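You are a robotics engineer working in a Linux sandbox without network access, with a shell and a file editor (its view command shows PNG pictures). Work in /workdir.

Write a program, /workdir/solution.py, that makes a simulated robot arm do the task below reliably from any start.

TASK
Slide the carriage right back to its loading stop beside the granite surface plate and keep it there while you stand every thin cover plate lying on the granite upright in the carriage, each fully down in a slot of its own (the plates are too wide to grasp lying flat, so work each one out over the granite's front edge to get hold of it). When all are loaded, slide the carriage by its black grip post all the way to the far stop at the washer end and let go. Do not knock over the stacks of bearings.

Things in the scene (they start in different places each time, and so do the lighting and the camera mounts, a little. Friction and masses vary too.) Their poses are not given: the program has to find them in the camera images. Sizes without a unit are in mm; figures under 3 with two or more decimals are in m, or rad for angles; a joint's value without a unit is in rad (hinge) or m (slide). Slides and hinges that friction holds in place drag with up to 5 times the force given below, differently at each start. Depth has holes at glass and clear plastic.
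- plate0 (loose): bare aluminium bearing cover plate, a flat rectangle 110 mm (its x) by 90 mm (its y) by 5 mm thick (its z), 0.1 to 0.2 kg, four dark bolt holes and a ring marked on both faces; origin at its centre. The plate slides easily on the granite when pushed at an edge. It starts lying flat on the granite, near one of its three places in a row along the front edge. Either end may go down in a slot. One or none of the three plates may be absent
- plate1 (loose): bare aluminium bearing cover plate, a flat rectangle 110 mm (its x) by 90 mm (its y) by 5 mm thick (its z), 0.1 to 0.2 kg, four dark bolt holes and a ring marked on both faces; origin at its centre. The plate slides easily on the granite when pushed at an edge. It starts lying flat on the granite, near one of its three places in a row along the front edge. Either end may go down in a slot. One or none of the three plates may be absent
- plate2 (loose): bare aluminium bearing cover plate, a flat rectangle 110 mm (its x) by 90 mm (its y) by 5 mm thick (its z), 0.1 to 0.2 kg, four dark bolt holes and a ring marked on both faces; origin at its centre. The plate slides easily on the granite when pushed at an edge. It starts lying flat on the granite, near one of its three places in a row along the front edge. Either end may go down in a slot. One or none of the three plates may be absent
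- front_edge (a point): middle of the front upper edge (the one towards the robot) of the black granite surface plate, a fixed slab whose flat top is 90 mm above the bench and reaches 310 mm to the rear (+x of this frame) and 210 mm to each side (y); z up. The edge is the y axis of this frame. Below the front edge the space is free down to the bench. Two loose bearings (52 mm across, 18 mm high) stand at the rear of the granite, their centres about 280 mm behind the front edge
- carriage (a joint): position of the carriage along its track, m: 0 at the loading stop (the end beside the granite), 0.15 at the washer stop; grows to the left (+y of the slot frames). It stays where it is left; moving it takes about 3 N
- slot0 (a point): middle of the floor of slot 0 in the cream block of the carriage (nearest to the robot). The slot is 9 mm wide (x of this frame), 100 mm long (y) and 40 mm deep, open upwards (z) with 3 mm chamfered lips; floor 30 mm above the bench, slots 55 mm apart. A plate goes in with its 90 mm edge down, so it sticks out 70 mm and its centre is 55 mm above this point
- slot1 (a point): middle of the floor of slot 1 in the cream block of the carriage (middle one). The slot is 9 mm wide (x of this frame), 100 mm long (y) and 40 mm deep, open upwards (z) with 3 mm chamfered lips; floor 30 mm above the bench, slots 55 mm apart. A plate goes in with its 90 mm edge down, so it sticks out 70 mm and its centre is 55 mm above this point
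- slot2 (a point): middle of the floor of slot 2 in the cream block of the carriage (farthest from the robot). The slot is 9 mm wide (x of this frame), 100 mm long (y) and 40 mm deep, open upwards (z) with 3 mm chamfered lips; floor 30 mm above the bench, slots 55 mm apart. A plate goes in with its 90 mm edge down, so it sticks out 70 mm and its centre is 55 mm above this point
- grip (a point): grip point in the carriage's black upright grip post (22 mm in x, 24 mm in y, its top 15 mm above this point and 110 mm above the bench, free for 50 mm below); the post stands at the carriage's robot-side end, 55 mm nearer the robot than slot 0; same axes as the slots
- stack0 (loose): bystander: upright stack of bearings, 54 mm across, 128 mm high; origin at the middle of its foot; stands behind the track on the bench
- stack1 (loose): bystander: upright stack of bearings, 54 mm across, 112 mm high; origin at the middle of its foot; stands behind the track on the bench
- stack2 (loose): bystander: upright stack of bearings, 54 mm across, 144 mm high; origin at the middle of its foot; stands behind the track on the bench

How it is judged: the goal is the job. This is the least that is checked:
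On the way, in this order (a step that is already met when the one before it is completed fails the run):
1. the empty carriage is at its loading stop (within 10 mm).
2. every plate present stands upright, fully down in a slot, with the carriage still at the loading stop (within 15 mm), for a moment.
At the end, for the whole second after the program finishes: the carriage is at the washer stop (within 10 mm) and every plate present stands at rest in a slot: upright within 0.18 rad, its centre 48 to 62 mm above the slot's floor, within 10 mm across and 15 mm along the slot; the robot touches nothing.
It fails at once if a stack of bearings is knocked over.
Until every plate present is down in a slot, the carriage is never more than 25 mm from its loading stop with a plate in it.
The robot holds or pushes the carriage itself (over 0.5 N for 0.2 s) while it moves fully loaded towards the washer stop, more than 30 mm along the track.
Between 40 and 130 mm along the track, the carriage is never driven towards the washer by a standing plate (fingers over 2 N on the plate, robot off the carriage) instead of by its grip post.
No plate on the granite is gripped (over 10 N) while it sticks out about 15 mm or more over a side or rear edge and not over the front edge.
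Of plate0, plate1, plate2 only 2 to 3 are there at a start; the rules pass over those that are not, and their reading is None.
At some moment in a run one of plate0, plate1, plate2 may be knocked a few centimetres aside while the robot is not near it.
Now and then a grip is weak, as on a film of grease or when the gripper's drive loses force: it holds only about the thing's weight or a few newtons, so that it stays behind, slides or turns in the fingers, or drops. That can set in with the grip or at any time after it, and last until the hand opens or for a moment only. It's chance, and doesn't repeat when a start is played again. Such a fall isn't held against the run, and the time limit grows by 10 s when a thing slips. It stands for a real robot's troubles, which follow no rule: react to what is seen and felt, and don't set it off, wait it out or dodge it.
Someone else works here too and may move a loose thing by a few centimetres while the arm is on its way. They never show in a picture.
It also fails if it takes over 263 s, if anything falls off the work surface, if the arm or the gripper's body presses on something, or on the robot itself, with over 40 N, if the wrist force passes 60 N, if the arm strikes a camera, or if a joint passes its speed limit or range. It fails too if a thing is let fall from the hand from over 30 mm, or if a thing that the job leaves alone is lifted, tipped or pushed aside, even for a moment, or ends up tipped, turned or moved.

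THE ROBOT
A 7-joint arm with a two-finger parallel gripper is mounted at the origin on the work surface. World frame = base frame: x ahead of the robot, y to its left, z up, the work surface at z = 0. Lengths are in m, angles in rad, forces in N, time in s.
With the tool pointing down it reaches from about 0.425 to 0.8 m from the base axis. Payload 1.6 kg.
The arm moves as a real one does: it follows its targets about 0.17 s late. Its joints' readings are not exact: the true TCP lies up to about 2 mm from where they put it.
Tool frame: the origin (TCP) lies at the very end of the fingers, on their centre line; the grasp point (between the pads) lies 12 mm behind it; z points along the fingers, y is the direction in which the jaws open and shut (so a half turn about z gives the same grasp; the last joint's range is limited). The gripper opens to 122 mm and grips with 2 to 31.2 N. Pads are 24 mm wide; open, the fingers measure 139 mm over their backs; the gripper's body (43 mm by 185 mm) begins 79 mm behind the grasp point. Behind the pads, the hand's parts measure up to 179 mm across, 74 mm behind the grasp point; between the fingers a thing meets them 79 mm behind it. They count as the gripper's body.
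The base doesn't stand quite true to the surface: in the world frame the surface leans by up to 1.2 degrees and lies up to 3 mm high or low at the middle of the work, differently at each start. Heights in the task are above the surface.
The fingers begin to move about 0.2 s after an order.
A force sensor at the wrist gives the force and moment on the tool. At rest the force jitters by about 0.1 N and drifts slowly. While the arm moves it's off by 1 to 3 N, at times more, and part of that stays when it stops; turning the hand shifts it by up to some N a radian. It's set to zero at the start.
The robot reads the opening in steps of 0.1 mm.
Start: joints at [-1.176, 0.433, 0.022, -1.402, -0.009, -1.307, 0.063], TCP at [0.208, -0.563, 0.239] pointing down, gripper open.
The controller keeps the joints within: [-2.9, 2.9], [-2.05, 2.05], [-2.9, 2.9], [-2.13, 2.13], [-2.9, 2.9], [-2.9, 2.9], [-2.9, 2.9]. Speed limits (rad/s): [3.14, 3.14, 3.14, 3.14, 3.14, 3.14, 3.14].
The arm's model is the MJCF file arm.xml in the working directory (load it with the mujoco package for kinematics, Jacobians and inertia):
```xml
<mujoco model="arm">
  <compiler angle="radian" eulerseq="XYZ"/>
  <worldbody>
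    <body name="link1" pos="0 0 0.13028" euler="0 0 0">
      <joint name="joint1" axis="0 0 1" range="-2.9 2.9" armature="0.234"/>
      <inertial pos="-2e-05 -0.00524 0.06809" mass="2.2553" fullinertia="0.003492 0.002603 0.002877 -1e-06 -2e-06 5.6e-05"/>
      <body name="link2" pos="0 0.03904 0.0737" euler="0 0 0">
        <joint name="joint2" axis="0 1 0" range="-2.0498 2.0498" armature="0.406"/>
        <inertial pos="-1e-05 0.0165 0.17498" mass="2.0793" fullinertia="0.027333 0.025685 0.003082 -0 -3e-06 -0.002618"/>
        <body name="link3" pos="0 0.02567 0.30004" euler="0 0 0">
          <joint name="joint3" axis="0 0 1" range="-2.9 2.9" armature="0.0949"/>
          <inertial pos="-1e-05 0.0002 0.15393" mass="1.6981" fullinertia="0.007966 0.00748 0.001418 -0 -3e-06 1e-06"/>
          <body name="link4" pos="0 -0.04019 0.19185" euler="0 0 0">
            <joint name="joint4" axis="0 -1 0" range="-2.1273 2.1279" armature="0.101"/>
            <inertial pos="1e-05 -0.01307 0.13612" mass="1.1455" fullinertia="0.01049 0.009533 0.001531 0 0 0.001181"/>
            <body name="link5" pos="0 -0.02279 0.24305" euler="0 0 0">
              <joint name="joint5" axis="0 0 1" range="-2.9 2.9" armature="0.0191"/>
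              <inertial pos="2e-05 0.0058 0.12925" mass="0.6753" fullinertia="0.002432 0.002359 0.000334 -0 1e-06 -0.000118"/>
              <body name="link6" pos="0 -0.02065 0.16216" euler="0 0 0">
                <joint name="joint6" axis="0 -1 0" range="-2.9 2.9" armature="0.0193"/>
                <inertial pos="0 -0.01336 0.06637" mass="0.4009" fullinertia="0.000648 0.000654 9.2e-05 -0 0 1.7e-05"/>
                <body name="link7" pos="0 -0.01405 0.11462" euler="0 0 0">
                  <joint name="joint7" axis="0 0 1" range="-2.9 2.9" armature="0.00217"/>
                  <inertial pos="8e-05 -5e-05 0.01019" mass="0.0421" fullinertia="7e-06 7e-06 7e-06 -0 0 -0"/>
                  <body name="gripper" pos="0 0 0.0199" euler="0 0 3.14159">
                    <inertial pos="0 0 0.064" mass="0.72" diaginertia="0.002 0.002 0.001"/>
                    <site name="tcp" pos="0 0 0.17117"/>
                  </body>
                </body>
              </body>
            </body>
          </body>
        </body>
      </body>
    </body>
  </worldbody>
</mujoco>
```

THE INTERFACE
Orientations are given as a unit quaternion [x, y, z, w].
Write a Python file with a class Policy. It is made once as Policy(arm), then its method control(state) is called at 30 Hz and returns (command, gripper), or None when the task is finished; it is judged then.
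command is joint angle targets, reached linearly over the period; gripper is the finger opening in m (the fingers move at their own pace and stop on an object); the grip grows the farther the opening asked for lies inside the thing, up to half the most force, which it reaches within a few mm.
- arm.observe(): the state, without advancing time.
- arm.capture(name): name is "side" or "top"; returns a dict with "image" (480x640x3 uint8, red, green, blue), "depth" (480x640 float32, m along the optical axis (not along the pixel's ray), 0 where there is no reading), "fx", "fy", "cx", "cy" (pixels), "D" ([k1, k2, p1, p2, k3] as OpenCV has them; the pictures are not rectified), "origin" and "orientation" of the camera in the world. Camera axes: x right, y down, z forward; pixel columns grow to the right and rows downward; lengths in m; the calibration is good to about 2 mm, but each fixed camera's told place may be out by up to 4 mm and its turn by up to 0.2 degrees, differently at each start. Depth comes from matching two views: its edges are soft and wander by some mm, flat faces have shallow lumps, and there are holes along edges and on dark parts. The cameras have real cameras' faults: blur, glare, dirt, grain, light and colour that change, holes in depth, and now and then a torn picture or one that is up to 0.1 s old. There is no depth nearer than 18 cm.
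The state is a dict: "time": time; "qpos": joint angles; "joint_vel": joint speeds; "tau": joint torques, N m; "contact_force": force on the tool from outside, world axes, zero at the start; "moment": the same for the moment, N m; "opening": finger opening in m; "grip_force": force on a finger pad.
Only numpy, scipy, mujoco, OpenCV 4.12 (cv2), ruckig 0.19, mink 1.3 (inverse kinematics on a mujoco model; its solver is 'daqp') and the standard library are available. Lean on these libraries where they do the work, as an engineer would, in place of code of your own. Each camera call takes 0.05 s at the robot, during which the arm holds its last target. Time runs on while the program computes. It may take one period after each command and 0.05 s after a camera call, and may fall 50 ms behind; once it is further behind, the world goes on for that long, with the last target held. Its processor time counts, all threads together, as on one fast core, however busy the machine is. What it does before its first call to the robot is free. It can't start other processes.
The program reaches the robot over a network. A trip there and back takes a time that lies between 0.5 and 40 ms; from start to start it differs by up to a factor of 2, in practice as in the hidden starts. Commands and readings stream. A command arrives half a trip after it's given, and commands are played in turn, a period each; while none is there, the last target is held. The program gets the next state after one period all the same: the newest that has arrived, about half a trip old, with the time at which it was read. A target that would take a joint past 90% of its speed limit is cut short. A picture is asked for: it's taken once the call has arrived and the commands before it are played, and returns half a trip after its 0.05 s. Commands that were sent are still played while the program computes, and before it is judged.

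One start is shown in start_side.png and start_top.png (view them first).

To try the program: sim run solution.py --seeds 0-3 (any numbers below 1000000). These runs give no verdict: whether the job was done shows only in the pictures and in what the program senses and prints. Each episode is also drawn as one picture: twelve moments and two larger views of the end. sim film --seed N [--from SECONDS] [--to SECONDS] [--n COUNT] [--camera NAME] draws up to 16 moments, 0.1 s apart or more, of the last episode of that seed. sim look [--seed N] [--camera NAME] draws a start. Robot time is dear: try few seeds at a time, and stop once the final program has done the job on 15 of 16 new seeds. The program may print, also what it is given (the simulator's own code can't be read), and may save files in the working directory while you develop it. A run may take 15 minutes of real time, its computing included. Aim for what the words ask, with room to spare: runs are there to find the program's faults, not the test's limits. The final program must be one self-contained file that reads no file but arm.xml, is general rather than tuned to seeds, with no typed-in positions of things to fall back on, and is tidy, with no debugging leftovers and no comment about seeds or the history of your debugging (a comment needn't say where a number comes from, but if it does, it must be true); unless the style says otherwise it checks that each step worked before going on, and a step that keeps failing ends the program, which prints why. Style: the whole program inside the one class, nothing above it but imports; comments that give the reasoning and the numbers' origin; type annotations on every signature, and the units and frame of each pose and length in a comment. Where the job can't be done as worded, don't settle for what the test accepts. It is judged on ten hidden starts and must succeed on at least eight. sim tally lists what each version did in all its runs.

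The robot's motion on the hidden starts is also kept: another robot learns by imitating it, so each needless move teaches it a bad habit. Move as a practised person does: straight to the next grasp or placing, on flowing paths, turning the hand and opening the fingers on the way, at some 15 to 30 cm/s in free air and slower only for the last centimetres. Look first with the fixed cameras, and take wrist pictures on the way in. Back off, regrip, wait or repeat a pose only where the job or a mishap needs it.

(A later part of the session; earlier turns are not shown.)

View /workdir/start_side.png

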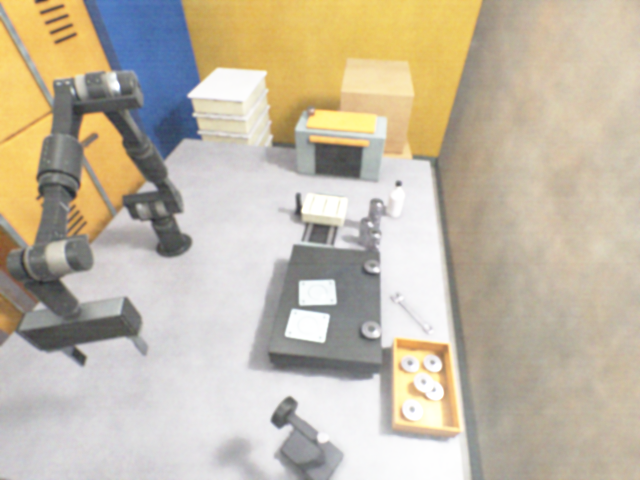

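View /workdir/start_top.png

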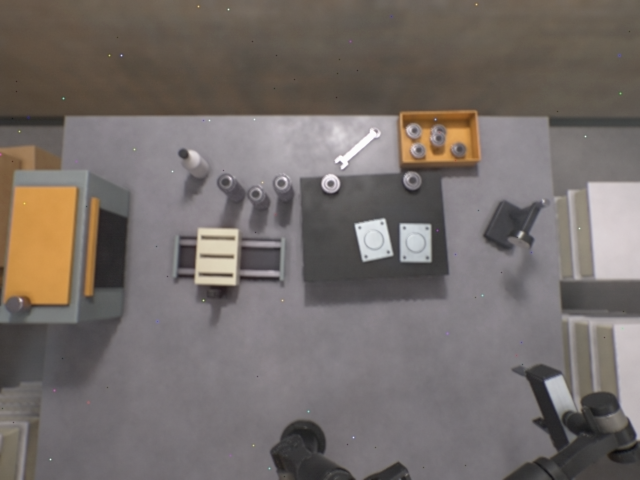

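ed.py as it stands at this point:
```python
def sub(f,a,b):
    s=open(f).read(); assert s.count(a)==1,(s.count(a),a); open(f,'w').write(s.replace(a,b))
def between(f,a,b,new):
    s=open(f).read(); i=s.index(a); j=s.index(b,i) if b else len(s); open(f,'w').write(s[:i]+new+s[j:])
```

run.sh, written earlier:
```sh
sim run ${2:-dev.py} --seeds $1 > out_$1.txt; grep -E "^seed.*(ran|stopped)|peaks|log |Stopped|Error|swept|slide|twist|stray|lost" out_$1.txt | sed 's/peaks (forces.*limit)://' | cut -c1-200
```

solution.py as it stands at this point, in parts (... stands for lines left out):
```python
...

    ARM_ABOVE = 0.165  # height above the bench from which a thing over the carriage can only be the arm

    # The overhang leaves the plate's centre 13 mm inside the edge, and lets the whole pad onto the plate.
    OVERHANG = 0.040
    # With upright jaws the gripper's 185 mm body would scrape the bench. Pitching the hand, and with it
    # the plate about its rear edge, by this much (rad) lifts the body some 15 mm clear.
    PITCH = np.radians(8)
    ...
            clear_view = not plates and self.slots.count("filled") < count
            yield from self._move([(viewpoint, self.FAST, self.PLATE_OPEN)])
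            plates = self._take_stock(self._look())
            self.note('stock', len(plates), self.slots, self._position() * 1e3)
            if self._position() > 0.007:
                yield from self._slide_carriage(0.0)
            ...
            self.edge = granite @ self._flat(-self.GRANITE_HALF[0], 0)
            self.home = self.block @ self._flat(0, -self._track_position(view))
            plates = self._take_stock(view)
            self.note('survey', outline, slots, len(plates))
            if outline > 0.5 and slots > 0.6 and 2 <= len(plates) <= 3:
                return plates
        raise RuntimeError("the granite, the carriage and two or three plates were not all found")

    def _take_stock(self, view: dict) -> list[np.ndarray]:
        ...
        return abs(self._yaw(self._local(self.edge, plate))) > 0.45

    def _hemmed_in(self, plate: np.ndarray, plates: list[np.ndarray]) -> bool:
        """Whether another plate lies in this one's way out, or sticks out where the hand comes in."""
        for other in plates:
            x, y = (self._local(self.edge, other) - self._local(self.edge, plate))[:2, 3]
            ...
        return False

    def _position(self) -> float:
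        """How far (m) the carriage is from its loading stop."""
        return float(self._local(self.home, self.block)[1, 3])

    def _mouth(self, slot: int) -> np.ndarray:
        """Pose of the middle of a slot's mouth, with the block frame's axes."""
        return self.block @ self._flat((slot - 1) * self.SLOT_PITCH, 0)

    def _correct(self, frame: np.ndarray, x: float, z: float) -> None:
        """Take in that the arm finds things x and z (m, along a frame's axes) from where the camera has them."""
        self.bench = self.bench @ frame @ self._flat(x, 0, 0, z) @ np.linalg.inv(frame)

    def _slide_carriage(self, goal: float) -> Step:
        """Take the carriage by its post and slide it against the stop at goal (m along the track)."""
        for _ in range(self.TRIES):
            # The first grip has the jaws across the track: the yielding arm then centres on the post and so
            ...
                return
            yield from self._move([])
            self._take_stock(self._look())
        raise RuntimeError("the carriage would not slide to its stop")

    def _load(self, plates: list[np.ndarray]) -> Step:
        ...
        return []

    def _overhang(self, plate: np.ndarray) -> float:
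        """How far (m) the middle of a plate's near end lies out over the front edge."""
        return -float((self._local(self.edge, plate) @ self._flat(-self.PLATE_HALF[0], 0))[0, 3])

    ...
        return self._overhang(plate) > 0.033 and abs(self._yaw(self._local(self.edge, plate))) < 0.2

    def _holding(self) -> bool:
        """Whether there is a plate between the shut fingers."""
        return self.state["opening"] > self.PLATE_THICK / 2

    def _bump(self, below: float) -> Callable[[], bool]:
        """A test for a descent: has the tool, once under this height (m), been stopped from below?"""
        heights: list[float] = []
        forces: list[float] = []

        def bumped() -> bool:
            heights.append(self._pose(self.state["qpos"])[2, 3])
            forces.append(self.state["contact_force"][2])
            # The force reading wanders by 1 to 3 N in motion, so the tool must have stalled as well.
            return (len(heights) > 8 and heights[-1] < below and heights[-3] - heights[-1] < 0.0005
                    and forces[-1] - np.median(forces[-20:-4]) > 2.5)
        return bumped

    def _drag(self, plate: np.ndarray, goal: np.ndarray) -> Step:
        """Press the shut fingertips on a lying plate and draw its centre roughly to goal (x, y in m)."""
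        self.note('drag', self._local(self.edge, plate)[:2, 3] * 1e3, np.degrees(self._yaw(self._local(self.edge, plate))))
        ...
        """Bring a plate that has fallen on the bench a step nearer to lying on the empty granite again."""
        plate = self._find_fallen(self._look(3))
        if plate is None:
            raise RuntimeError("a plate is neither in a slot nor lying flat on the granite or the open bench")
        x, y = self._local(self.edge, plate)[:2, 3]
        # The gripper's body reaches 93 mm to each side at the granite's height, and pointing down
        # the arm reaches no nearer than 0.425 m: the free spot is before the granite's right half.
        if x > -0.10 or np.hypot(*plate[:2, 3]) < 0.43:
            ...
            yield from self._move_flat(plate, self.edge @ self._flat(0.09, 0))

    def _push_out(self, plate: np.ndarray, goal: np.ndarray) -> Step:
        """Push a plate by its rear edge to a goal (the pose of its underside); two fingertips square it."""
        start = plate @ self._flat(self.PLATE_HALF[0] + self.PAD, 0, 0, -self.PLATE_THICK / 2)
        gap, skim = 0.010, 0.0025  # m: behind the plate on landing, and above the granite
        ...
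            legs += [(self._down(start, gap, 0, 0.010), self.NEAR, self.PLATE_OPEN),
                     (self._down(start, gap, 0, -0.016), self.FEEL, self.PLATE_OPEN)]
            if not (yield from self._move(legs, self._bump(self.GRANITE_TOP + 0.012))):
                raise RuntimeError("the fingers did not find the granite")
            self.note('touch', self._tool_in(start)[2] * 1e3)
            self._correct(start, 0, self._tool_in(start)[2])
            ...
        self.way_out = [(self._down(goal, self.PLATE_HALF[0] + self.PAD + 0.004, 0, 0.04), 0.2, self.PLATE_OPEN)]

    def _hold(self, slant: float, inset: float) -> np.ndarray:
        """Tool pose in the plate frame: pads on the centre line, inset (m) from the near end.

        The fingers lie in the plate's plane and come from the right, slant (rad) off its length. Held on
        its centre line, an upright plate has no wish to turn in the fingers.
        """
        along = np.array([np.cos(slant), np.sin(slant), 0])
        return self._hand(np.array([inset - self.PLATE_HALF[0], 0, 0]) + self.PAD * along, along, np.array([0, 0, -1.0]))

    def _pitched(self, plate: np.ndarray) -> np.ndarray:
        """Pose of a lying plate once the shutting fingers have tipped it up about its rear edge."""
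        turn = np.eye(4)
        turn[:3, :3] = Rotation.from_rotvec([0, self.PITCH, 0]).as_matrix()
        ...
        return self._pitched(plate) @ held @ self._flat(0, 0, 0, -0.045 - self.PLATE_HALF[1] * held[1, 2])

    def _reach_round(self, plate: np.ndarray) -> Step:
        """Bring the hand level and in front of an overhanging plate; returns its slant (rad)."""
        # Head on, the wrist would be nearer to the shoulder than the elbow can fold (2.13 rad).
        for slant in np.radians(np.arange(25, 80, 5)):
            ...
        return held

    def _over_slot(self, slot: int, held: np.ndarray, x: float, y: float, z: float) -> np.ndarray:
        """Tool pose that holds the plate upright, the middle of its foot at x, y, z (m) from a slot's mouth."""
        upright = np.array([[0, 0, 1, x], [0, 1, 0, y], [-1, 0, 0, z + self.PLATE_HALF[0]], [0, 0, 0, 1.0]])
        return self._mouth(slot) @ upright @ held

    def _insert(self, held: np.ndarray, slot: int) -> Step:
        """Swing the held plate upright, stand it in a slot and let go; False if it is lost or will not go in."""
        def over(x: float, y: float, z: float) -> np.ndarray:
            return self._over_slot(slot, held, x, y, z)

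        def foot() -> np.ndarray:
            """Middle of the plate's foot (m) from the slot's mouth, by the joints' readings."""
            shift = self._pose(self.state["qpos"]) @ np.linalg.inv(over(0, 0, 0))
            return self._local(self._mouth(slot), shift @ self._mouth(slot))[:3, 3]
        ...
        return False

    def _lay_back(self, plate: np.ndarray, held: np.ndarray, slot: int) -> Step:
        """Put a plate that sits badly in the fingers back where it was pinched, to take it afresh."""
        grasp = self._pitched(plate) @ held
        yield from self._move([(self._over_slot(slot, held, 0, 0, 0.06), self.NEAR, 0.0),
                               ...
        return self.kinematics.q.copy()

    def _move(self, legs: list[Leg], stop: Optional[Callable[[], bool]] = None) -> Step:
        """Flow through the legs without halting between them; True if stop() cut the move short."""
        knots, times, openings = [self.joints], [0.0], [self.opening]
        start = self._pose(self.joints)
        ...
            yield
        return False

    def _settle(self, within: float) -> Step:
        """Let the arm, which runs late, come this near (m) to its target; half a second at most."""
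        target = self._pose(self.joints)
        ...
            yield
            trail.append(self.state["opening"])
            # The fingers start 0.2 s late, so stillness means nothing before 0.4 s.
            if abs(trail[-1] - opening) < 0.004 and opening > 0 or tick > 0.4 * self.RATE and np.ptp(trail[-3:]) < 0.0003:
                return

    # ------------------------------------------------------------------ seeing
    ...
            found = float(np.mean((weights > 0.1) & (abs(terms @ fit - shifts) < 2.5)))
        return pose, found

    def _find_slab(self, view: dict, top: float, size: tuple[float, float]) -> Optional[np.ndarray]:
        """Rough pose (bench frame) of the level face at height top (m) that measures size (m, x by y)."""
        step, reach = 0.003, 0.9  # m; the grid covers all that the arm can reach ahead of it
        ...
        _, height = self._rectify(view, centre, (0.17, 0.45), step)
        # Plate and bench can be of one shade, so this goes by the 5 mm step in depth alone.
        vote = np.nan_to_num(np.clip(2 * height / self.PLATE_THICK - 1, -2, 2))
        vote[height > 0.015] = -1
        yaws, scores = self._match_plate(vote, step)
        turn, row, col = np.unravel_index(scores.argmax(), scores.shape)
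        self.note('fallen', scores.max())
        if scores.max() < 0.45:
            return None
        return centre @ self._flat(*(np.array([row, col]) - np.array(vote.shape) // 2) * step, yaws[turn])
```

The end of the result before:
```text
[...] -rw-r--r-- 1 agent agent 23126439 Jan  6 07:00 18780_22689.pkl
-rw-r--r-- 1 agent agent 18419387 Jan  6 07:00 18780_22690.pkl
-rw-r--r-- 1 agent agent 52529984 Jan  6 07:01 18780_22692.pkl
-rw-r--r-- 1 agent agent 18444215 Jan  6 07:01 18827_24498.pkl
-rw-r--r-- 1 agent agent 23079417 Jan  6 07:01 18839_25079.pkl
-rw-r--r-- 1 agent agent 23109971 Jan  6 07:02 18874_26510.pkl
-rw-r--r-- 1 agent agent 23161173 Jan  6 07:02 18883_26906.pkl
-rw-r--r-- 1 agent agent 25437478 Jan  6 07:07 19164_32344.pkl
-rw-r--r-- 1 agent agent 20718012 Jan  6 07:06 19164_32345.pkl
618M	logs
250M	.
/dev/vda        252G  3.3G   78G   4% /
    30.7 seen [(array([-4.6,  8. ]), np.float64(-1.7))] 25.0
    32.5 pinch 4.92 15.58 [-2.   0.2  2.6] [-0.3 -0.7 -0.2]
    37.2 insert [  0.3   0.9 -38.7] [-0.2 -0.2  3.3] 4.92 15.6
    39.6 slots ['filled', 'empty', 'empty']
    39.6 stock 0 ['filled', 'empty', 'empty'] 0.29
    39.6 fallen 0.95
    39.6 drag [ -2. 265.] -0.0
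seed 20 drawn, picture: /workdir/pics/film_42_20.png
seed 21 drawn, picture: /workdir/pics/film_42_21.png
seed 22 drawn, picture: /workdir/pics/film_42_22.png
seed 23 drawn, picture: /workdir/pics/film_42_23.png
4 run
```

```bash
cd /workdir; mkdir -p /tmp/old; mv logs/* data *.pkl /tmp/old/; python - <<'E'
import cv2,numpy as np
a=[cv2.imread('pics/film_42_%d.png'%k)[675:1125,:600][100:380,120:480] for k in (20,21,22,23)]
b=[cv2.imread('pics/film_42_%d.png'%k)[675:1125,600:][40:320,120:480] for k in (20,21,22,23)]
cv2.imwrite('a.png',cv2.resize(np.vstack([np.hstack(a),np.hstack(b)]),None,fx=1.4,fy=1.4,interpolation=cv2.INTER_CUBIC))
E
sed -n '/^seed 20/,/^seed 22: ran/p' out_20-23.txt | cut -c1-130 | grep -vE "slots|seen|pushed"
```

View /workdir/a.png

View /workdir/pics/part_2_20.png

```text
seed 20: stopped at 19.54 s: joint 7 passed its speed limit (19.54 s, 0.17 s of it while the program computed)
  peaks (forces smoothed over 0.04 s; joint_speed as a share of its limit): {'wrist_N': 16.37, 'joint_speed': 1.12}
  printed:
    log 19230_1702
    0.0 survey 0.9 0.98 3
    5.0 post 3.19 0.29 21.9 [ 3.6 -0.9  0.5]
    6.5 slide 54.0 -1.94 True [-3.3  8.  10.5] -0.2
    9.4 stock 3 ['empty', 'empty', 'covered'] -0.0
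    11.4 touch -7.06
    drop after 1.0
    18.1 pinch 4.92 15.59 [-0.8 -0.6 -0.9] [-0.4 -1.6 -0.7]
seed 21: stopped at 58.17 s: the arm or the gripper's body pressed on something with over 40 N (gripper body/arm wrist3 on plate1_
  peaks (forces smoothed over 0.04 s; joint_speed as a share of its limit): {'wrist_N': 41.36, 'joint_speed': 0.46}; upsets: ['pla
  printed:
    log 19230_1706
    0.0 survey 0.83 1.0 3
    5.3 post -2.64 0.05 21.9 [-4.8  1.6  3.7]
    7.0 slide 65.01 -0.87 True [-3.7 15.5 10.2] 0.16
    10.0 stock 3 ['empty', 'empty', 'empty'] -0.12
    11.7 touch -1.52
    drop after 1.5
    18.3 pinch 4.92 15.57 [-1.2 -0.3 -0.1] [-0.2 -1.7 -1. ]
    20.3 insert [   9.  -132.4   52.8] [-0.9 -2.   1.6] 1.34 0.0
    22.0 stock 2 ['empty', 'empty', 'empty'] -0.56
    30.8 pinch 4.92 15.58 [-0.5 -0.1  2.5] [-0.8 -2.9 -0.4]
    35.4 insert [  0.4   0.5 -39.3] [ 0.2 -0.3  2.8] 4.92 15.6
    38.7 stock 1 ['filled', 'empty', 'empty'] -0.56
    46.4 pinch 5.07 15.51 [-0.4 -0.1  2.6] [-1.7 -2.7 -0.4]
    50.3 insert [ 2.5 -2.6 -0.4] [ 0.5 -0.8  5.1] 4.92 15.6
    51.9 swept [-2.9 -1.6 -5.4] -3.95 0.0
    53.3 insert [ -2.3   0.2 -40.7] [ 1.9 -1.   3. ] 4.92 15.61
    55.7 stock 0 ['filled', 'filled', 'empty'] -0.66
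    55.7 fallen 1.02
    55.7 drag [ 25. 508.] 0.0
seed 22: ran (93.0 s, 0.34 s of it while the program computed)
seed 20 drawn, picture: /workdir/pics/film_42_20.png
seed 21 drawn, picture: /workdir/pics/film_42_21.png
seed 22 drawn, picture: /workdir/pics/film_42_22.png
seed 23 drawn, picture: /workdir/pics/film_42_23.png
4 run
```

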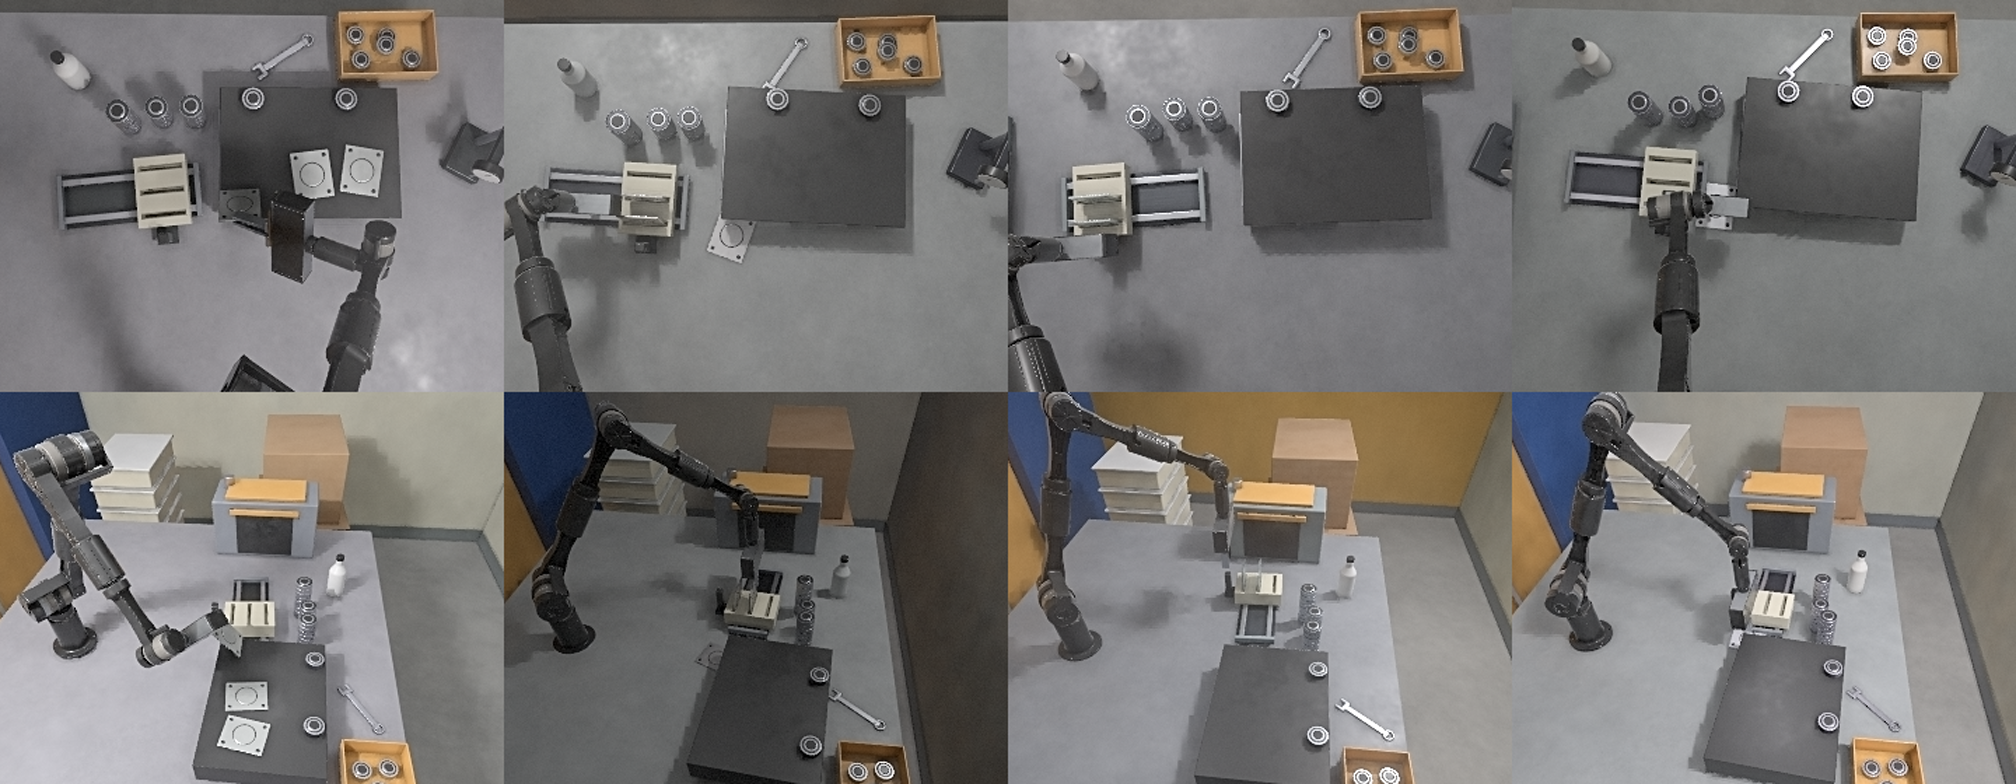

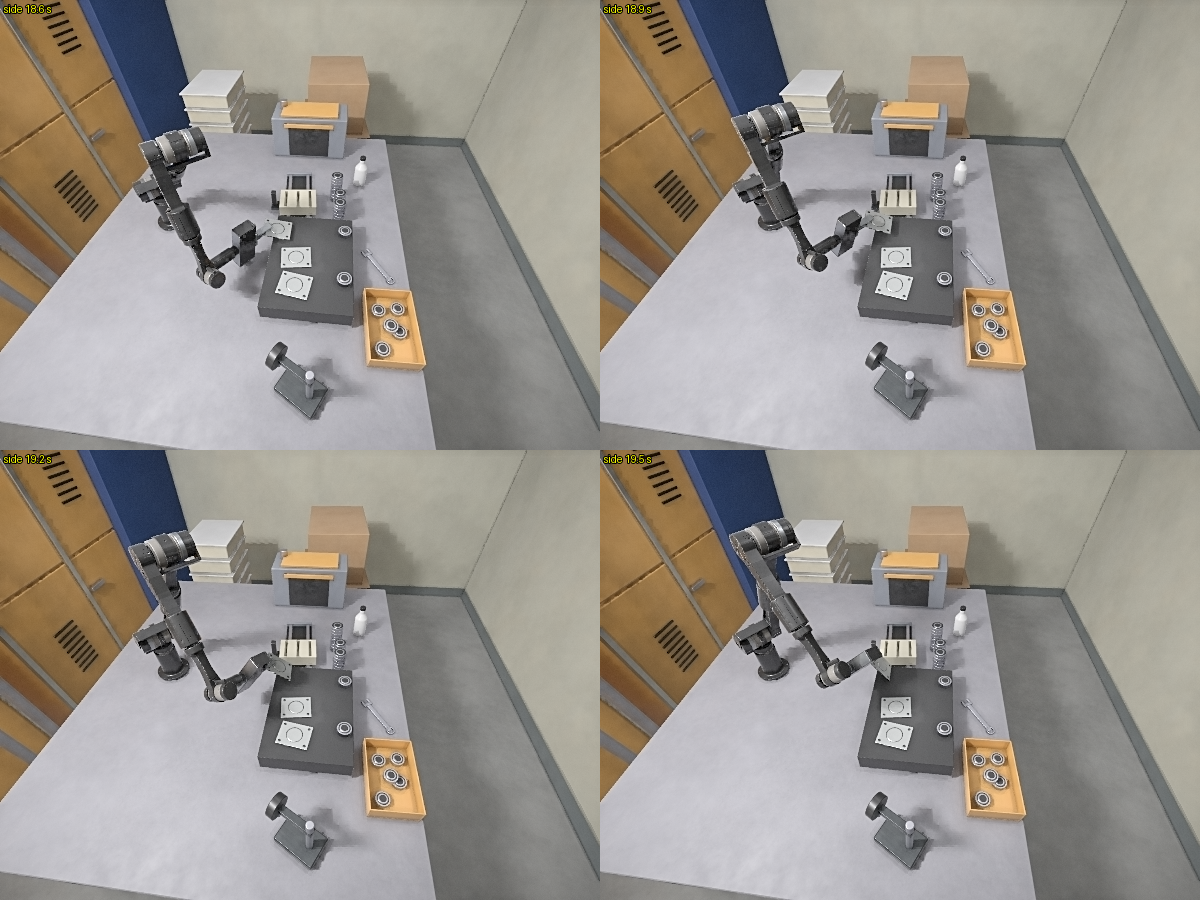

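```bash
cd /workdir; cat > p_job.py <<'E'

    # ------------------------------------------------------------------ the job

    def _job(self) -> Step:
        """The whole task. Every round begins with a look, so a mishap just leads to another round."""
        plates = self._survey()
        count = len(plates)
        yield from self._slide_carriage(0.0)
        for _ in range(count + 1 + 2 * self.TRIES):
            # Look from where the next move begins, or from out of the way if that is not known.
            loaded = self.slots.count("filled") >= count
            searching = not plates and not loaded
            if plates:
                # From 100 mm to its left and 70 mm behind it, neither forearm nor gripper hides the plate.
                x, y = self._local(self.edge, plates[0])[:2, 3]
                viewpoint = self._down(self.edge, min(x + 0.07, 0.20), y + 0.10, 0.08)
            elif loaded:
                viewpoint = self._down(self.block, self.POST[0] - 0.01, 0, 0.09)
            else:
                viewpoint = self._down(self.home, self.POST[0], self.TRAVEL, 0.15)
            yield from self._move([(viewpoint, self.FAST, self.PLATE_OPEN)])
            plates = self._take_stock(self._look())
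            self.note('stock', len(plates), self.slots, self._position() * 1e3)
            if self._position() > 0.007:  # the task allows 10 mm
                yield from self._slide_carriage(0.0)
            elif plates:
                plates = yield from self._load(plates)
            elif self.slots.count("filled") >= count:
                yield from self._deliver()
                return
            elif searching:
                yield from self._retrieve()
        raise RuntimeError(f"the loading keeps failing; {count} plates, and the slots are {self.slots}")

    def _survey(self) -> list[np.ndarray]:
        """Find the granite, the carriage and its track; returns the plates' poses as _take_stock does."""
        for _ in range(self.TRIES):
            view = self._look(3)
            granite = self._find_slab(view, self.GRANITE_TOP, 2 * np.array(self.GRANITE_HALF))
            block = self._find_slab(view, self.BLOCK_TOP, np.array(self.BLOCK_SIZE))
            if granite is None or block is None:
                continue
            granite, outline = self._fit_granite(view, granite)
            self.block, lines = self._fit_slots(view, block, [0, 1, 2])
            self.edge = granite @ self._flat(-self.GRANITE_HALF[0], 0)
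            self.home = self.block @ self._flat(0, -self._track_position(view))
            plates = self._take_stock(view)
            self.note('survey', outline, lines, len(plates))
            if outline > 0.5 and lines > 0.6 and 2 <= len(plates) <= 3:
                return plates
        raise RuntimeError("the granite, the carriage and two or three plates were not all found")

    def _take_stock(self, view: dict) -> list[np.ndarray]:
        """Update the carriage's place and load; returns the poses of the plates on the granite, next one first."""
        _, height = self._rectify(view, self.block, (0.08, 0.09), 0.005)
        if np.mean(height > self.ARM_ABOVE) < 0.02:  # a half-hidden block would seem to have moved
            block = self._find_slab(view, self.BLOCK_TOP, np.array(self.BLOCK_SIZE))
            # Its outline in depth is good to some 5 mm only; smaller moves show in the slots' lines.
            if block is not None and abs(self._local(self.block, block)[1, 3]) > 0.008:
                self.block = self.block @ self._flat(0, self._local(self.block, block)[1, 3])
        seen = [self._read_slot(view, slot) for slot in range(3)]
        self.slots = [old if new == "hidden" else new for old, new in zip(self.slots, seen)]
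        if "empty" in seen:
            block, lines = self._fit_slots(view, self.block, [slot for slot in range(3) if seen[slot] == "empty"])
            if lines > 0.7:
                self.block = self.block @ self._flat(0, self._local(self.block, block)[1, 3])
        # Left to right, so the hand, which comes in from the right, is steepest over the farthest slot, where
        # the stacks are near. An awkward plate waits until its neighbours are gone.
        plates = self._find_plates(view)
        return sorted(plates, key=lambda p: (self._hemmed_in(p, plates), self._askew(p), -p[1, 3]))

    def _position(self) -> float:
        """How far (m) the carriage is from its loading stop."""
        return float(self._local(self.home, self.block)[1, 3])

    def _mouth(self, slot: int) -> np.ndarray:
        """Pose of the middle of a slot's mouth, with the block frame's axes."""
        return self.block @ self._flat((slot - 1) * self.SLOT_PITCH, 0)

    def _correct(self, frame: np.ndarray, x: float, z: float) -> None:
        """Take in that the arm finds things x and z (m, along a frame's axes) from where the camera has them."""
        self.bench = self.bench @ frame @ self._flat(x, 0, 0, z) @ np.linalg.inv(frame)

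    # ------------------------------------------------------------------ the carriage

    def _slide_carriage(self, goal: float) -> Step:
        """Take the carriage by its post and slide it against the stop at goal (m along the track)."""
        for _ in range(self.TRIES):
            if (yield from self._try_slide(goal)):
                self.block = self.home @ self._flat(0, goal)
                return
            yield from self._move([])
            self._take_stock(self._look())
        raise RuntimeError("the carriage would not slide to its stop")

    def _try_slide(self, goal: float) -> Step:
        """One grip and slide to goal (m along the track); True if the post was held until the stop."""
        # The first grip has the jaws across the track: the yielding arm then centres on the post and so
        # learns the slots' x, which the camera gives too roughly for a plate's 2 mm of play each way.
        # Later grips have the jaws along the track, where a weak grip cannot slip.
        first, self.felt_post = not self.felt_post, True
        track = self.home @ self._flat(self.POST[0], 0, 0, self.POST[2] - self.PAD)  # the fingertips' line
        start = self._position()
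        way = np.sign(goal - start)
        past: list[float] = []  # m beyond the goal, per period

        def post(y: float, z: float = 0.0) -> np.ndarray:
            """Tool pose at y (m) along the track and z (m) above the grip."""
            return self._down(track @ self._flat(0, y, np.pi / 2 if first else 0.0), 0, 0, z)

        def gripped() -> bool:
            return 0.018 < self.state["opening"] < 0.028  # the post measures 22 by 24 mm

        def ended() -> bool:
            past.append(way * (self._tool_in(track)[1] - along - goal))
            stalled = len(past) > 6 and past[-1] - past[-6] < 0.0005
            # The stop is where it was seen, to some 3 mm; any farther, and the pads are slipping.
            return (stalled and past[-1] > -0.007) or past[-1] > 0.008 or not gripped()

        legs = [(post(start, 0.07), self.FAST, self.POST_OPEN), (post(start, 0.035), 0.15, self.POST_OPEN),
                (post(start), 0.08, self.POST_OPEN)]
        if not (yield from self._move(legs, self._bump(post(start, 0.04)[2, 3]))):
            yield from self._fingers(0.0)
        arrived = False
        across, along = self._tool_in(track)[:2] - (0, start)  # m from where the post was expected
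        self.note('post', across * 1e3, along * 1e3, self.state['opening'] * 1e3, self.state['contact_force'])
        if gripped():
            if first:
                self._correct(track, across, 0)
            # The arm yields about 1.5 mm a newton, so the target must run well past the stop to beat 15 N of drag.
            arrived = yield from self._move([(post(goal), 0.15, 0.0), (post(goal + way * 0.05), 0.03, 0.0)], ended)
            arrived = arrived and gripped()
            self.note('slide', start * 1e3, (self._tool_in(track)[1] - along) * 1e3, arrived, self.state['contact_force'])
            yield from self._move([(post(self._tool_in(track)[1]), self.NEAR, 0.0)])  # take the strain off
        yield from self._fingers(self.POST_OPEN)
        self.way_out = [self._rise(0.07, self.POST_OPEN)]
        return arrived

    def _deliver(self) -> Step:
        """Slide the loaded carriage to the washer, lift the hand off it and see that the plates still stand."""
        count = self.slots.count("filled")
        yield from self._slide_carriage(self.TRAVEL)
        yield from self._move([])
        yield from self._settle(0.005)
        self._take_stock(self._look(3))
        if self.slots.count("filled") < count:
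            raise RuntimeError(f"at the washer the slots are {self.slots}, with {count} plates loaded")
        print(f"Done: {count} plates stand in the carriage, {1000 * self._position():.0f} mm along the track.")

    # ------------------------------------------------------------------ loading a plate

    def _load(self, plates: list[np.ndarray]) -> Step:
        """Try to bring the first plate into a slot; returns the poses of the plates thought to be left."""
        plate, others = plates[0], plates[1:]
        x, y = self._local(self.edge, plate)[:2, 3]
        y = np.clip(y, -0.155, 0.155)  # keeps the plate 10 mm inside the granite's sides
        if self._askew(plate):
            goal = self.edge @ self._flat(0.09, y)
            yield from self._move_flat(plate, goal)
            return [goal, *others]
        if not self._sticks_out(plate):
            # The pushing fingers end 89 mm behind the plate's centre, and the loose bearings begin 254 mm
            # behind the edge. Without room there, the plate is first drawn forward.
            near = [self._local(plate, other)[:2, 3] for other in others]
            if x > 0.155 or (x > 0.08 and any(0.04 < dx < 0.16 and abs(dy) < 0.09 for dx, dy in near)):
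                ahead = max(x - 0.09, 0.06)
                yield from self._drag(plate, [(ahead, y)])
                return [self.edge @ self._flat(ahead, y), *others]
            goal = self.edge @ self._flat(self.PLATE_HALF[0] - self.OVERHANG, y)
            yield from self._push_out(plate, goal)
            plate = goal @ self._flat(0, 0, 0, self.PLATE_THICK / 2)

        slant = yield from self._reach_round(plate)
        plates = self._take_stock(self._look())
        self.note('seen', [(self._local(plate, p)[:2, 3] * 1e3, round(np.degrees(self._yaw(self._local(plate, p))), 1)) for p in plates], np.degrees(slant))
        plate = next((p for p in plates if np.linalg.norm((p - plate)[:2, 3]) < 0.025 and self._sticks_out(p)), None)
        if plate is None:
            self.felt_granite = False  # the fingers may have passed over it
        if plate is None or self._hemmed_in(plate, plates) or "empty" not in self.slots:
            self.way_out = [self._rise(0.10, self.PLATE_OPEN)]
            return plates

        held = yield from self._pinch(plate, slant)
        slot = self.slots.index("empty")
        if (yield from self._insert(held, slot)):
            self.slots[slot] = "filled"
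            return [p for p in plates if p is not plate]
        if self._holding():
            yield from self._lay_back(plate, held, slot)
        else:  # at 0.27 m the gripper's body clears the standing plates however the hand is turned
            self.way_out = [self._rise(max(0.0, 0.27 - self._pose(self.joints)[2, 3]), self.SLOT_OPEN)]
        return []

    def _overhang(self, plate: np.ndarray) -> float:
        """How far (m) the middle of a plate's near end lies out over the front edge."""
        return -float((self._local(self.edge, plate) @ self._flat(-self.PLATE_HALF[0], 0))[0, 3])

    def _sticks_out(self, plate: np.ndarray) -> bool:
        """Whether a plate lies far enough out, and square enough, for nearly a whole pad to bear on it."""
        return self._overhang(plate) > 0.033 and abs(self._yaw(self._local(self.edge, plate))) < 0.2

    def _askew(self, plate: np.ndarray) -> bool:
        """Whether a plate is turned too far for a short push to square it."""
        return abs(self._yaw(self._local(self.edge, plate))) > 0.45

    def _hemmed_in(self, plate: np.ndarray, plates: list[np.ndarray]) -> bool:
        """Whether another plate lies in this one's way out, or sticks out where the hand comes in."""
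        for other in plates:
            x, y = (self._local(self.edge, other) - self._local(self.edge, plate))[:2, 3]  # m
            if (x < -0.04 and abs(y) < 0.095) or (-0.20 < y < -0.04 and self._overhang(other) > 0):
                return True
        return False

    def _holding(self) -> bool:
        """Whether there is a plate between the shut fingers."""
        return self.state["opening"] > self.PLATE_THICK / 2

    def _push_out(self, plate: np.ndarray, goal: np.ndarray) -> Step:
        """Push a plate by its rear edge to a goal (the pose of its underside); two fingertips square it."""
        behind = self.PLATE_HALF[0] + self.PAD  # m from the plate's centre to the pushing fingertips
        start = plate @ self._flat(behind, 0, 0, -self.PLATE_THICK / 2)
        end = goal @ self._flat(behind, 0)
        gap, skim = 0.010, self.PLATE_THICK / 2  # m: behind the plate on landing, and above the granite

        def leg(frame: np.ndarray, x: float, z: float, speed: float) -> Policy.Leg:
            return self._down(frame, x, 0, z), speed, self.PLATE_OPEN

        legs = [leg(start, gap, 0.03, self.FAST)]
        if not self.felt_granite:
            # The camera's place and turn leave heights up to 8 mm out, more than a plate is thick.
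            legs += [leg(start, gap, 0.012, self.NEAR), leg(start, gap, -0.020, self.FEEL)]
            if not (yield from self._move(legs, self._bump(self.GRANITE_TOP + 0.014))):
                raise RuntimeError("the fingers did not find the granite")
            self.note('touch', self._tool_in(start)[2] * 1e3)
            self._correct(start, 0, self._tool_in(start)[2])
            self.felt_granite = True
            # The joints go on pressing unless the target is lifted well clear.
            yield from self._move([leg(start, gap, 0.010, self.NEAR)])
            legs = []
        # The last 10 mm are slow, lest the plate slide on over the edge.
        yield from self._move([*legs, leg(start, gap, skim, 0.06), leg(start, 0, skim, 0.04),
                               leg(end, 0.010, skim, self.NEAR), leg(end, 0, skim, 0.04)])
        yield from self._settle(0.003)
        self.note('pushed', self._tool_in(end) * 1e3, self.state['contact_force'])
        self.way_out = [leg(end, 0.004, 0.04, 0.2)]

    def _hold(self, slant: float, inset: float) -> np.ndarray:
        """Tool pose in the plate frame: pads on the centre line, inset (m) from the near end.

        The fingers lie in the plate's plane and come from the right, slant (rad) off its length. Held on
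        its centre line, an upright plate does not try to turn in the fingers.
        """
        along = np.array([np.cos(slant), np.sin(slant), 0])
        pads = np.array([inset - self.PLATE_HALF[0], 0, 0])
        return self._hand(pads + self.PAD * along, along, np.array([0, 0, -1.0]))

    def _pitched(self, plate: np.ndarray) -> np.ndarray:
        """Pose of a lying plate once the shutting fingers have tipped it up about its rear edge."""
        turn = np.eye(4)
        turn[:3, :3] = Rotation.from_rotvec([0, self.PITCH, 0]).as_matrix()
        return plate @ self._flat(self.PLATE_HALF[0], 0) @ turn @ self._flat(-self.PLATE_HALF[0], 0)

    def _backed_off(self, plate: np.ndarray, held: np.ndarray) -> np.ndarray:
        """Tool pose drawn back along the fingers from a grasp, so that they clear the plate's corner by 15 mm."""
        return self._pitched(plate) @ held @ self._flat(0, 0, 0, -0.045 - self.PLATE_HALF[1] * held[1, 2])

    def _reach_round(self, plate: np.ndarray) -> Step:
        """Bring the hand level and in front of an overhanging plate; returns its slant (rad)."""
        # Head on, the wrist would be nearer the shoulder than the elbow can fold (2.13 rad), so the hand
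        # comes from the right, as little as will do.
        for slant in np.radians(np.arange(25, 80, 5)):
            held = self._hold(slant, self.INSET)
            ready = self._backed_off(plate, held)
            if all(abs(self._solve(pose, self.joints)[3]) < 2.02 for pose in (self._pitched(plate) @ held, ready)):
                break
        yield from self._move([(self._flat(0, 0, 0, 0.06) @ ready, self.FAST, self.PLATE_OPEN),
                               (ready, 0.2, self.PLATE_OPEN)])
        return slant

    def _pinch(self, plate: np.ndarray, slant: float) -> Step:
        """Shut the fingers on a plate's overhang at this slant (rad); returns the tool's pose in the plate frame."""
        # A slanted pad's corner reaches 17 mm past the grasp point; 5 mm more keep it off the granite.
        held = self._hold(slant, min(self.INSET, self._overhang(plate) - 0.022))
        grasp = self._pitched(plate) @ held
        yield from self._move([(grasp @ self._flat(0, 0, 0, -0.012), 0.15, self.PLATE_OPEN),
                               (grasp, 0.05, self.PLATE_OPEN)])
        yield from self._settle(0.004)
        yield from self._fingers(0.0)
        self.note('pinch', self.state['opening'] * 1e3, self.state['grip_force'], self.state['contact_force'], (self._tool_in(self._pitched(plate)) - held[:3, 3]) * 1e3)
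        held[:2, 3] = self._tool_in(self._pitched(plate))[:2]  # stiff joints stop a few mm short
        return held

    def _over_slot(self, slot: int, held: np.ndarray, x: float, y: float, z: float) -> np.ndarray:
        """Tool pose that holds the plate upright, the middle of its foot at x, y, z (m) from a slot's mouth."""
        upright = np.array([[0, 0, 1, x], [0, 1, 0, y], [-1, 0, 0, z + self.PLATE_HALF[0]], [0, 0, 0, 1.0]])
        return self._mouth(slot) @ upright @ held

    def _insert(self, held: np.ndarray, slot: int) -> Step:
        """Swing the held plate upright, stand it in a slot and let go; False if it is lost or will not go in."""
        def leg(x: float, y: float, z: float, speed: float) -> Policy.Leg:
            return self._over_slot(slot, held, x, y, z), speed, 0.0

        def foot() -> np.ndarray:
            """Middle of the plate's foot (m) from the slot's mouth, by the joints' readings."""
            plate = self._pose(self.state["qpos"]) @ np.linalg.inv(held)
            return (self._local(self._mouth(slot), plate) @ self._flat(self.PLATE_HALF[0], 0))[:3, 3]

        def blocked() -> bool:
            return (bumped() and abs(foot()[1]) < 0.05) or not self._holding()

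        def sunk() -> bool:
            return foot()[2] < level - 0.002 or not self._holding()

        # The plate is upright 125 mm before the slot, clear of the plates that stand, and comes in edgewise.
        legs = [self._rise(0.05, 0.0), leg(0, -0.125, 0.07, self.FAST), leg(0, 0, 0.04, 0.2),
                leg(0, 0, 0.010, 0.10), leg(0, 0, -0.005, 0.03)]
        x = y = 0.0  # m: where the foot is aimed, from the slot's mouth
        lines = [0.0, -0.005, 0.005]  # m along the slot, to search on; the plate has 5 mm of play each way
        for _ in range(self.TRIES):
            bumped = self._bump(self._over_slot(slot, held, 0, 0, 0.035)[2, 3])
            legs += [leg(x, y, 0.006 - self.SLOT_DEPTH, 0.06), leg(x, y, -0.012 - self.SLOT_DEPTH, self.FEEL)]
            yield from self._move(legs, blocked)
            self.note('insert', foot() * 1e3, self.state['contact_force'], self.state['opening'] * 1e3, self.state['grip_force'])
            if not self._holding():
                return False
            level = foot()[2]
            # A plate can slide at most 28 mm in the fingers, so a stop this low is the floor and not the lip.
            if level < -0.012:
                self._correct(self.block, x, 0)
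                yield from self._move([leg(x, foot()[1], level, self.NEAR)])  # take the strain off
                yield from self._fingers(self.SLOT_OPEN)
                self.way_out = [self._rise(0.06, self.SLOT_OPEN)]
                return True
            # It stands on the lip, which hardly guides it: draw it to and fro across the slot until it sinks.
            # Pressing down shifts the foot some 2 mm outwards, so the stroke is longer towards the robot.
            missed = foot()[0]
            while lines and not (yield from self._move([leg(side, lines[0], level - 0.004, 0.015)
                                                        for side in (-0.009, 0.007)], sunk)):
                lines.pop(0)
            if not lines:
                return False
            x, y = foot()[0] + 0.001 * np.sign(foot()[0] - missed), lines[0]  # 1 mm on, off the wall it came over
            self.note('swept', foot() * 1e3, x * 1e3, y)
            legs = [leg(x, y, level - 0.010, 0.03)]
        return False

    # ------------------------------------------------------------------ mishaps

    def _lay_back(self, plate: np.ndarray, held: np.ndarray, slot: int) -> Step:
        """Put a plate that sits badly in the fingers back where it was pinched, to take it afresh."""
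        self.note('layback')
        grasp = self._pitched(plate) @ held
        yield from self._move([(self._over_slot(slot, held, 0, 0, 0.06), self.NEAR, 0.0),
                               (self._over_slot(slot, held, 0, -0.125, 0.08), 0.2, 0.0),
                               (self._flat(0, 0, 0, 0.06) @ grasp, self.FAST, 0.0), (grasp, 0.06, 0.0)])
        yield from self._fingers(self.PLATE_OPEN)
        ready = self._backed_off(plate, held) @ self._flat(0, 0, 0, -0.015)
        self.way_out = [(ready, self.NEAR, self.PLATE_OPEN),
                        (self._flat(0, 0, 0, 0.15) @ ready, self.FAST, self.PLATE_OPEN)]

    def _drag(self, plate: np.ndarray, path: list[tuple[float, float]], turn: float = 0.0) -> Step:
        """Press the shut fingertips on a lying plate and draw its centre along a path (x, y in m, edge frame).

        The jaws are turned by turn (rad) from the edge's direction.
        """
        self.note('drag', self._local(self.edge, plate)[:2, 3] * 1e3, np.degrees(self._yaw(self._local(self.edge, plate))))
        x, y, z = self._local(self.edge, plate)[:3, 3] + (0, 0, self.PLATE_THICK / 2)  # its top

        def leg(x: float, y: float, z: float, speed: float) -> Policy.Leg:
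            # Led by a point 15 mm ahead of its centre, the plate trails straight.
            return self._down(self.edge @ self._flat(x - 0.015, y, turn), 0, 0, z), speed, 0.0

        legs = [leg(x, y, 0.05, self.FAST), leg(x, y, z + 0.009, self.NEAR), leg(x, y, z - 0.018, self.FEEL)]
        if not (yield from self._move(legs, self._bump(self.GRANITE_TOP + 0.05))):
            raise RuntimeError("the fingers did not find the top of a plate")
        felt = self._tool_in(self.edge)[2]
        if felt > z + 0.012:
            raise RuntimeError("something is in the hand's way above a plate")
        # A target just inside the plate keeps up some 10 N, and the pads hold better than stone or bench.
        yield from self._move([leg(*point, felt - 0.001, 0.10) for point in path])
        yield from self._settle(0.02)
        self.way_out = [self._rise(0.05 - felt, 0.0)]

    def _move_flat(self, plate: np.ndarray, goal: np.ndarray) -> Step:
        """Put a fallen plate back to a goal (the pose of its underside), held from above by its long edges.

        The jaws span it with only 16 mm to spare on each side, so it needs free space all round.
        """
        wide, shut, loose = 0.122, 0.080, 0.105  # m: openings around the plate's 90 mm
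        base = plate @ self._flat(0, 0, 0, -self.PLATE_THICK / 2)
        above = self.GRANITE_TOP + 0.04 - base[2, 3]  # m

        def lost() -> bool:
            return abs(self.state["opening"] - 2 * self.PLATE_HALF[1]) > 0.005

        self.note('flat', self._local(self.edge, plate)[:2, 3] * 1e3, np.degrees(self._yaw(self._local(self.edge, plate))))
        legs = [(self._down(base, 0, 0, above), self.FAST, wide), (self._down(base, 0, 0, 0.012), self.NEAR, wide),
                (self._down(base, 0, 0, -0.001), self.FEEL, wide)]
        yield from self._move(legs, self._bump(self.GRANITE_TOP + 0.04))
        yield from self._settle(0.002)
        yield from self._fingers(shut)
        self.note('flat', self.state['opening'] * 1e3, self._tool_in(base) * 1e3, self.state['grip_force'])
        legs = [(self._down(base, 0, 0, above - 0.02), 0.08, shut), (self._down(goal, 0, 0, 0.02), 0.2, shut),
                (self._down(goal, 0, 0, 0.002), 0.05, shut)]
        if not (yield from self._move(legs, lost)):
            yield from self._settle(0.002)
        yield from self._fingers(loose)
        self.way_out = [self._rise(max(0.04, self.GRANITE_TOP + 0.05 - self._pose(self.joints)[2, 3]), loose)]

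    def _retrieve(self) -> Step:
        """Bring a plate that has fallen on the bench one step nearer to lying on the empty granite again."""
        plate = self._find_fallen(self._look(3))
        if plate is None:
            raise RuntimeError("a plate is neither in a slot nor lying flat on the granite or the open bench")
        x, y = self._local(self.edge, plate)[:2, 3]
        # The gripper's body reaches 93 mm to each side at the granite's height, and pointing down the arm
        # reaches no nearer than 0.425 m, so the place to pick it up is before the granite's right half.
        if x < -0.10 and y < self.GRANITE_HALF[1] and np.hypot(*plate[:2, 3]) > 0.43:
            yield from self._move_flat(plate, self.edge @ self._flat(0.09, 0))
        else:  # between granite and carriage, the body fits only lengthwise
            turn = np.pi / 2 if y > self.GRANITE_HALF[1] else 0.0
            yield from self._drag(plate, [(min(x, -0.075), y), (-0.13, min(y, -0.10))], turn)
E
python - <<'E'
from ed import *
sub('p_mov.py','> 0.005:\n                raise','> 0.015:\n                raise')
sub('p_mov.py','    def _settle(','''    def _bump(self, below: float) -> Callable[[], bool]:
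        """A test for a descent: has the tool, once under this height (m), been stopped from beneath?"""
        heights: list[float] = []
        forces: list[float] = []

        def bumped() -> bool:
            heights.append(self._pose(self.state["qpos"])[2, 3])
            forces.append(self.state["contact_force"][2])
            # The force reading wanders by 1 to 3 N in motion, so the tool must have stalled as well.
            return (len(heights) > 8 and heights[-1] < below and abs(heights[-3] - heights[-1]) < 0.0005
                    and forces[-1] - np.median(forces[-20:-4]) > 2.5)
        return bumped

    def _settle(''')
sub('p_mov.py','"""Flow through the legs without halting between them; True if stop() cut the move short."""','"""Flow through the way out and the legs without halting; True if stop() cut the move short."""')
sub('p_mov.py','''            if abs(trail[-1] - opening) < 0.004 and opening > 0 or tick > 0.4 * self.RATE and np.ptp(trail[-3:]) < 0.0003:
                return''','''            stopped = tick > 0.4 * self.RATE and np.ptp(trail[-3:]) < 0.0003
            if stopped or (opening > 0 and abs(trail[-1] - opening) < 0.004):
                return''')
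sub('p_vis.py','size: tuple[float, float]) -> Optional','size: np.ndarray) -> Optional')
sub('p_vis.py','''        vote[height > 0.015] = -1
''','''        vote[height > 0.015] = -1
        # The track's bed is about as low and as wide as a plate.
        x, y = (np.indices(vote.shape).T - np.array(vote.shape) // 2).T * step
        across, along = np.tensordot(self._local(self.home, centre)[:2, [0, 1, 3]], [x, y, np.ones_like(x)], 1)
        vote[(abs(across) < 0.06) & (along > self.STOPS[0]) & (along < self.STOPS[1])] = -1
''')
between('p_head.py','    # The overhang leaves','    # With upright jaws','''    # This overhang leaves the plate's centre 15 mm inside the edge, and the inset puts the whole pad on it.
    OVERHANG, INSET = 0.040, 0.018
''')
E
cat > mk.sh <<'E'
cat p_head.py p_job.py p_mov.py p_vis.py > full.py; grep -v "self.note(" full.py > solution.py; cat full.py p_dev.py > dev.py
E
sh mk.sh; sed -i 's/Stopped|/Stopped|Done|layback|/; s/log |//;s/slide|//' run.sh;  (cat dev.py p_drop.py; echo "DELAYS=[1.2,1.6,2.0,2.5]") > drop.py; sh run.sh 20-23 drop.py
```

```text
seed 20: ran (86.53 s, 0.14 s of it while the program computed)
   {'wrist_N': 20.45, 'joint_speed': 0.59}
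    drop after 1.2
    28.8 layback
    Done: 3 plates stand in the carriage, 150 mm along the track.
seed 21: ran (106.94 s, 0.36 s of it while the program computed)
   {'wrist_N': 28.55, 'joint_speed': 0.56}; upsets: ['plate0 knocked at 39.1 s']
    drop after 1.6
    51.9 fallen 0.53
    51.9 drag [-41. 133.] -90.0
    62.4 fallen 1.02
    62.4 drag [-83. -83.] 12.0
    71.5 fallen 0.94
    71.5 flat [-128.  -98.] 18.0
    77.2 flat 91.19 [ 1.  -1.5  1.1] 15.66
    Done: 3 plates stand in the carriage, 150 mm along the track.
seed 22: ran (83.73 s, 0.28 s of it while the program computed)
   {'wrist_N': 28.04, 'joint_speed': 0.55}
    drop after 1.6
    36.8 fallen 0.84
    36.8 drag [-56. 295.] -30.0
    48.8 fallen 0.84
    48.8 flat [-131.  -95.] -24.0
    54.1 flat 90.14 [ 0.7 -1.7  0.5] 17.0
    Done: 2 plates stand in the carriage, 149 mm along the track.
seed 23: ran (84.9 s, 0.28 s of it while the program computed)
   {'wrist_N': 29.05, 'joint_speed': 0.44}; upsets: ['plate2 knocked at 38.2 s']
    drop after 2.0
    38.3 fallen 0.8
    38.3 drag [-50. 238.] -48.0
    49.9 fallen 0.84
    49.9 flat [-131.  -95.] -42.0
    55.1 flat 90.29 [ 0.8 -0.8  0.1] 16.9
    Done: 2 plates stand in the carriage, 149 mm along the track.
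```

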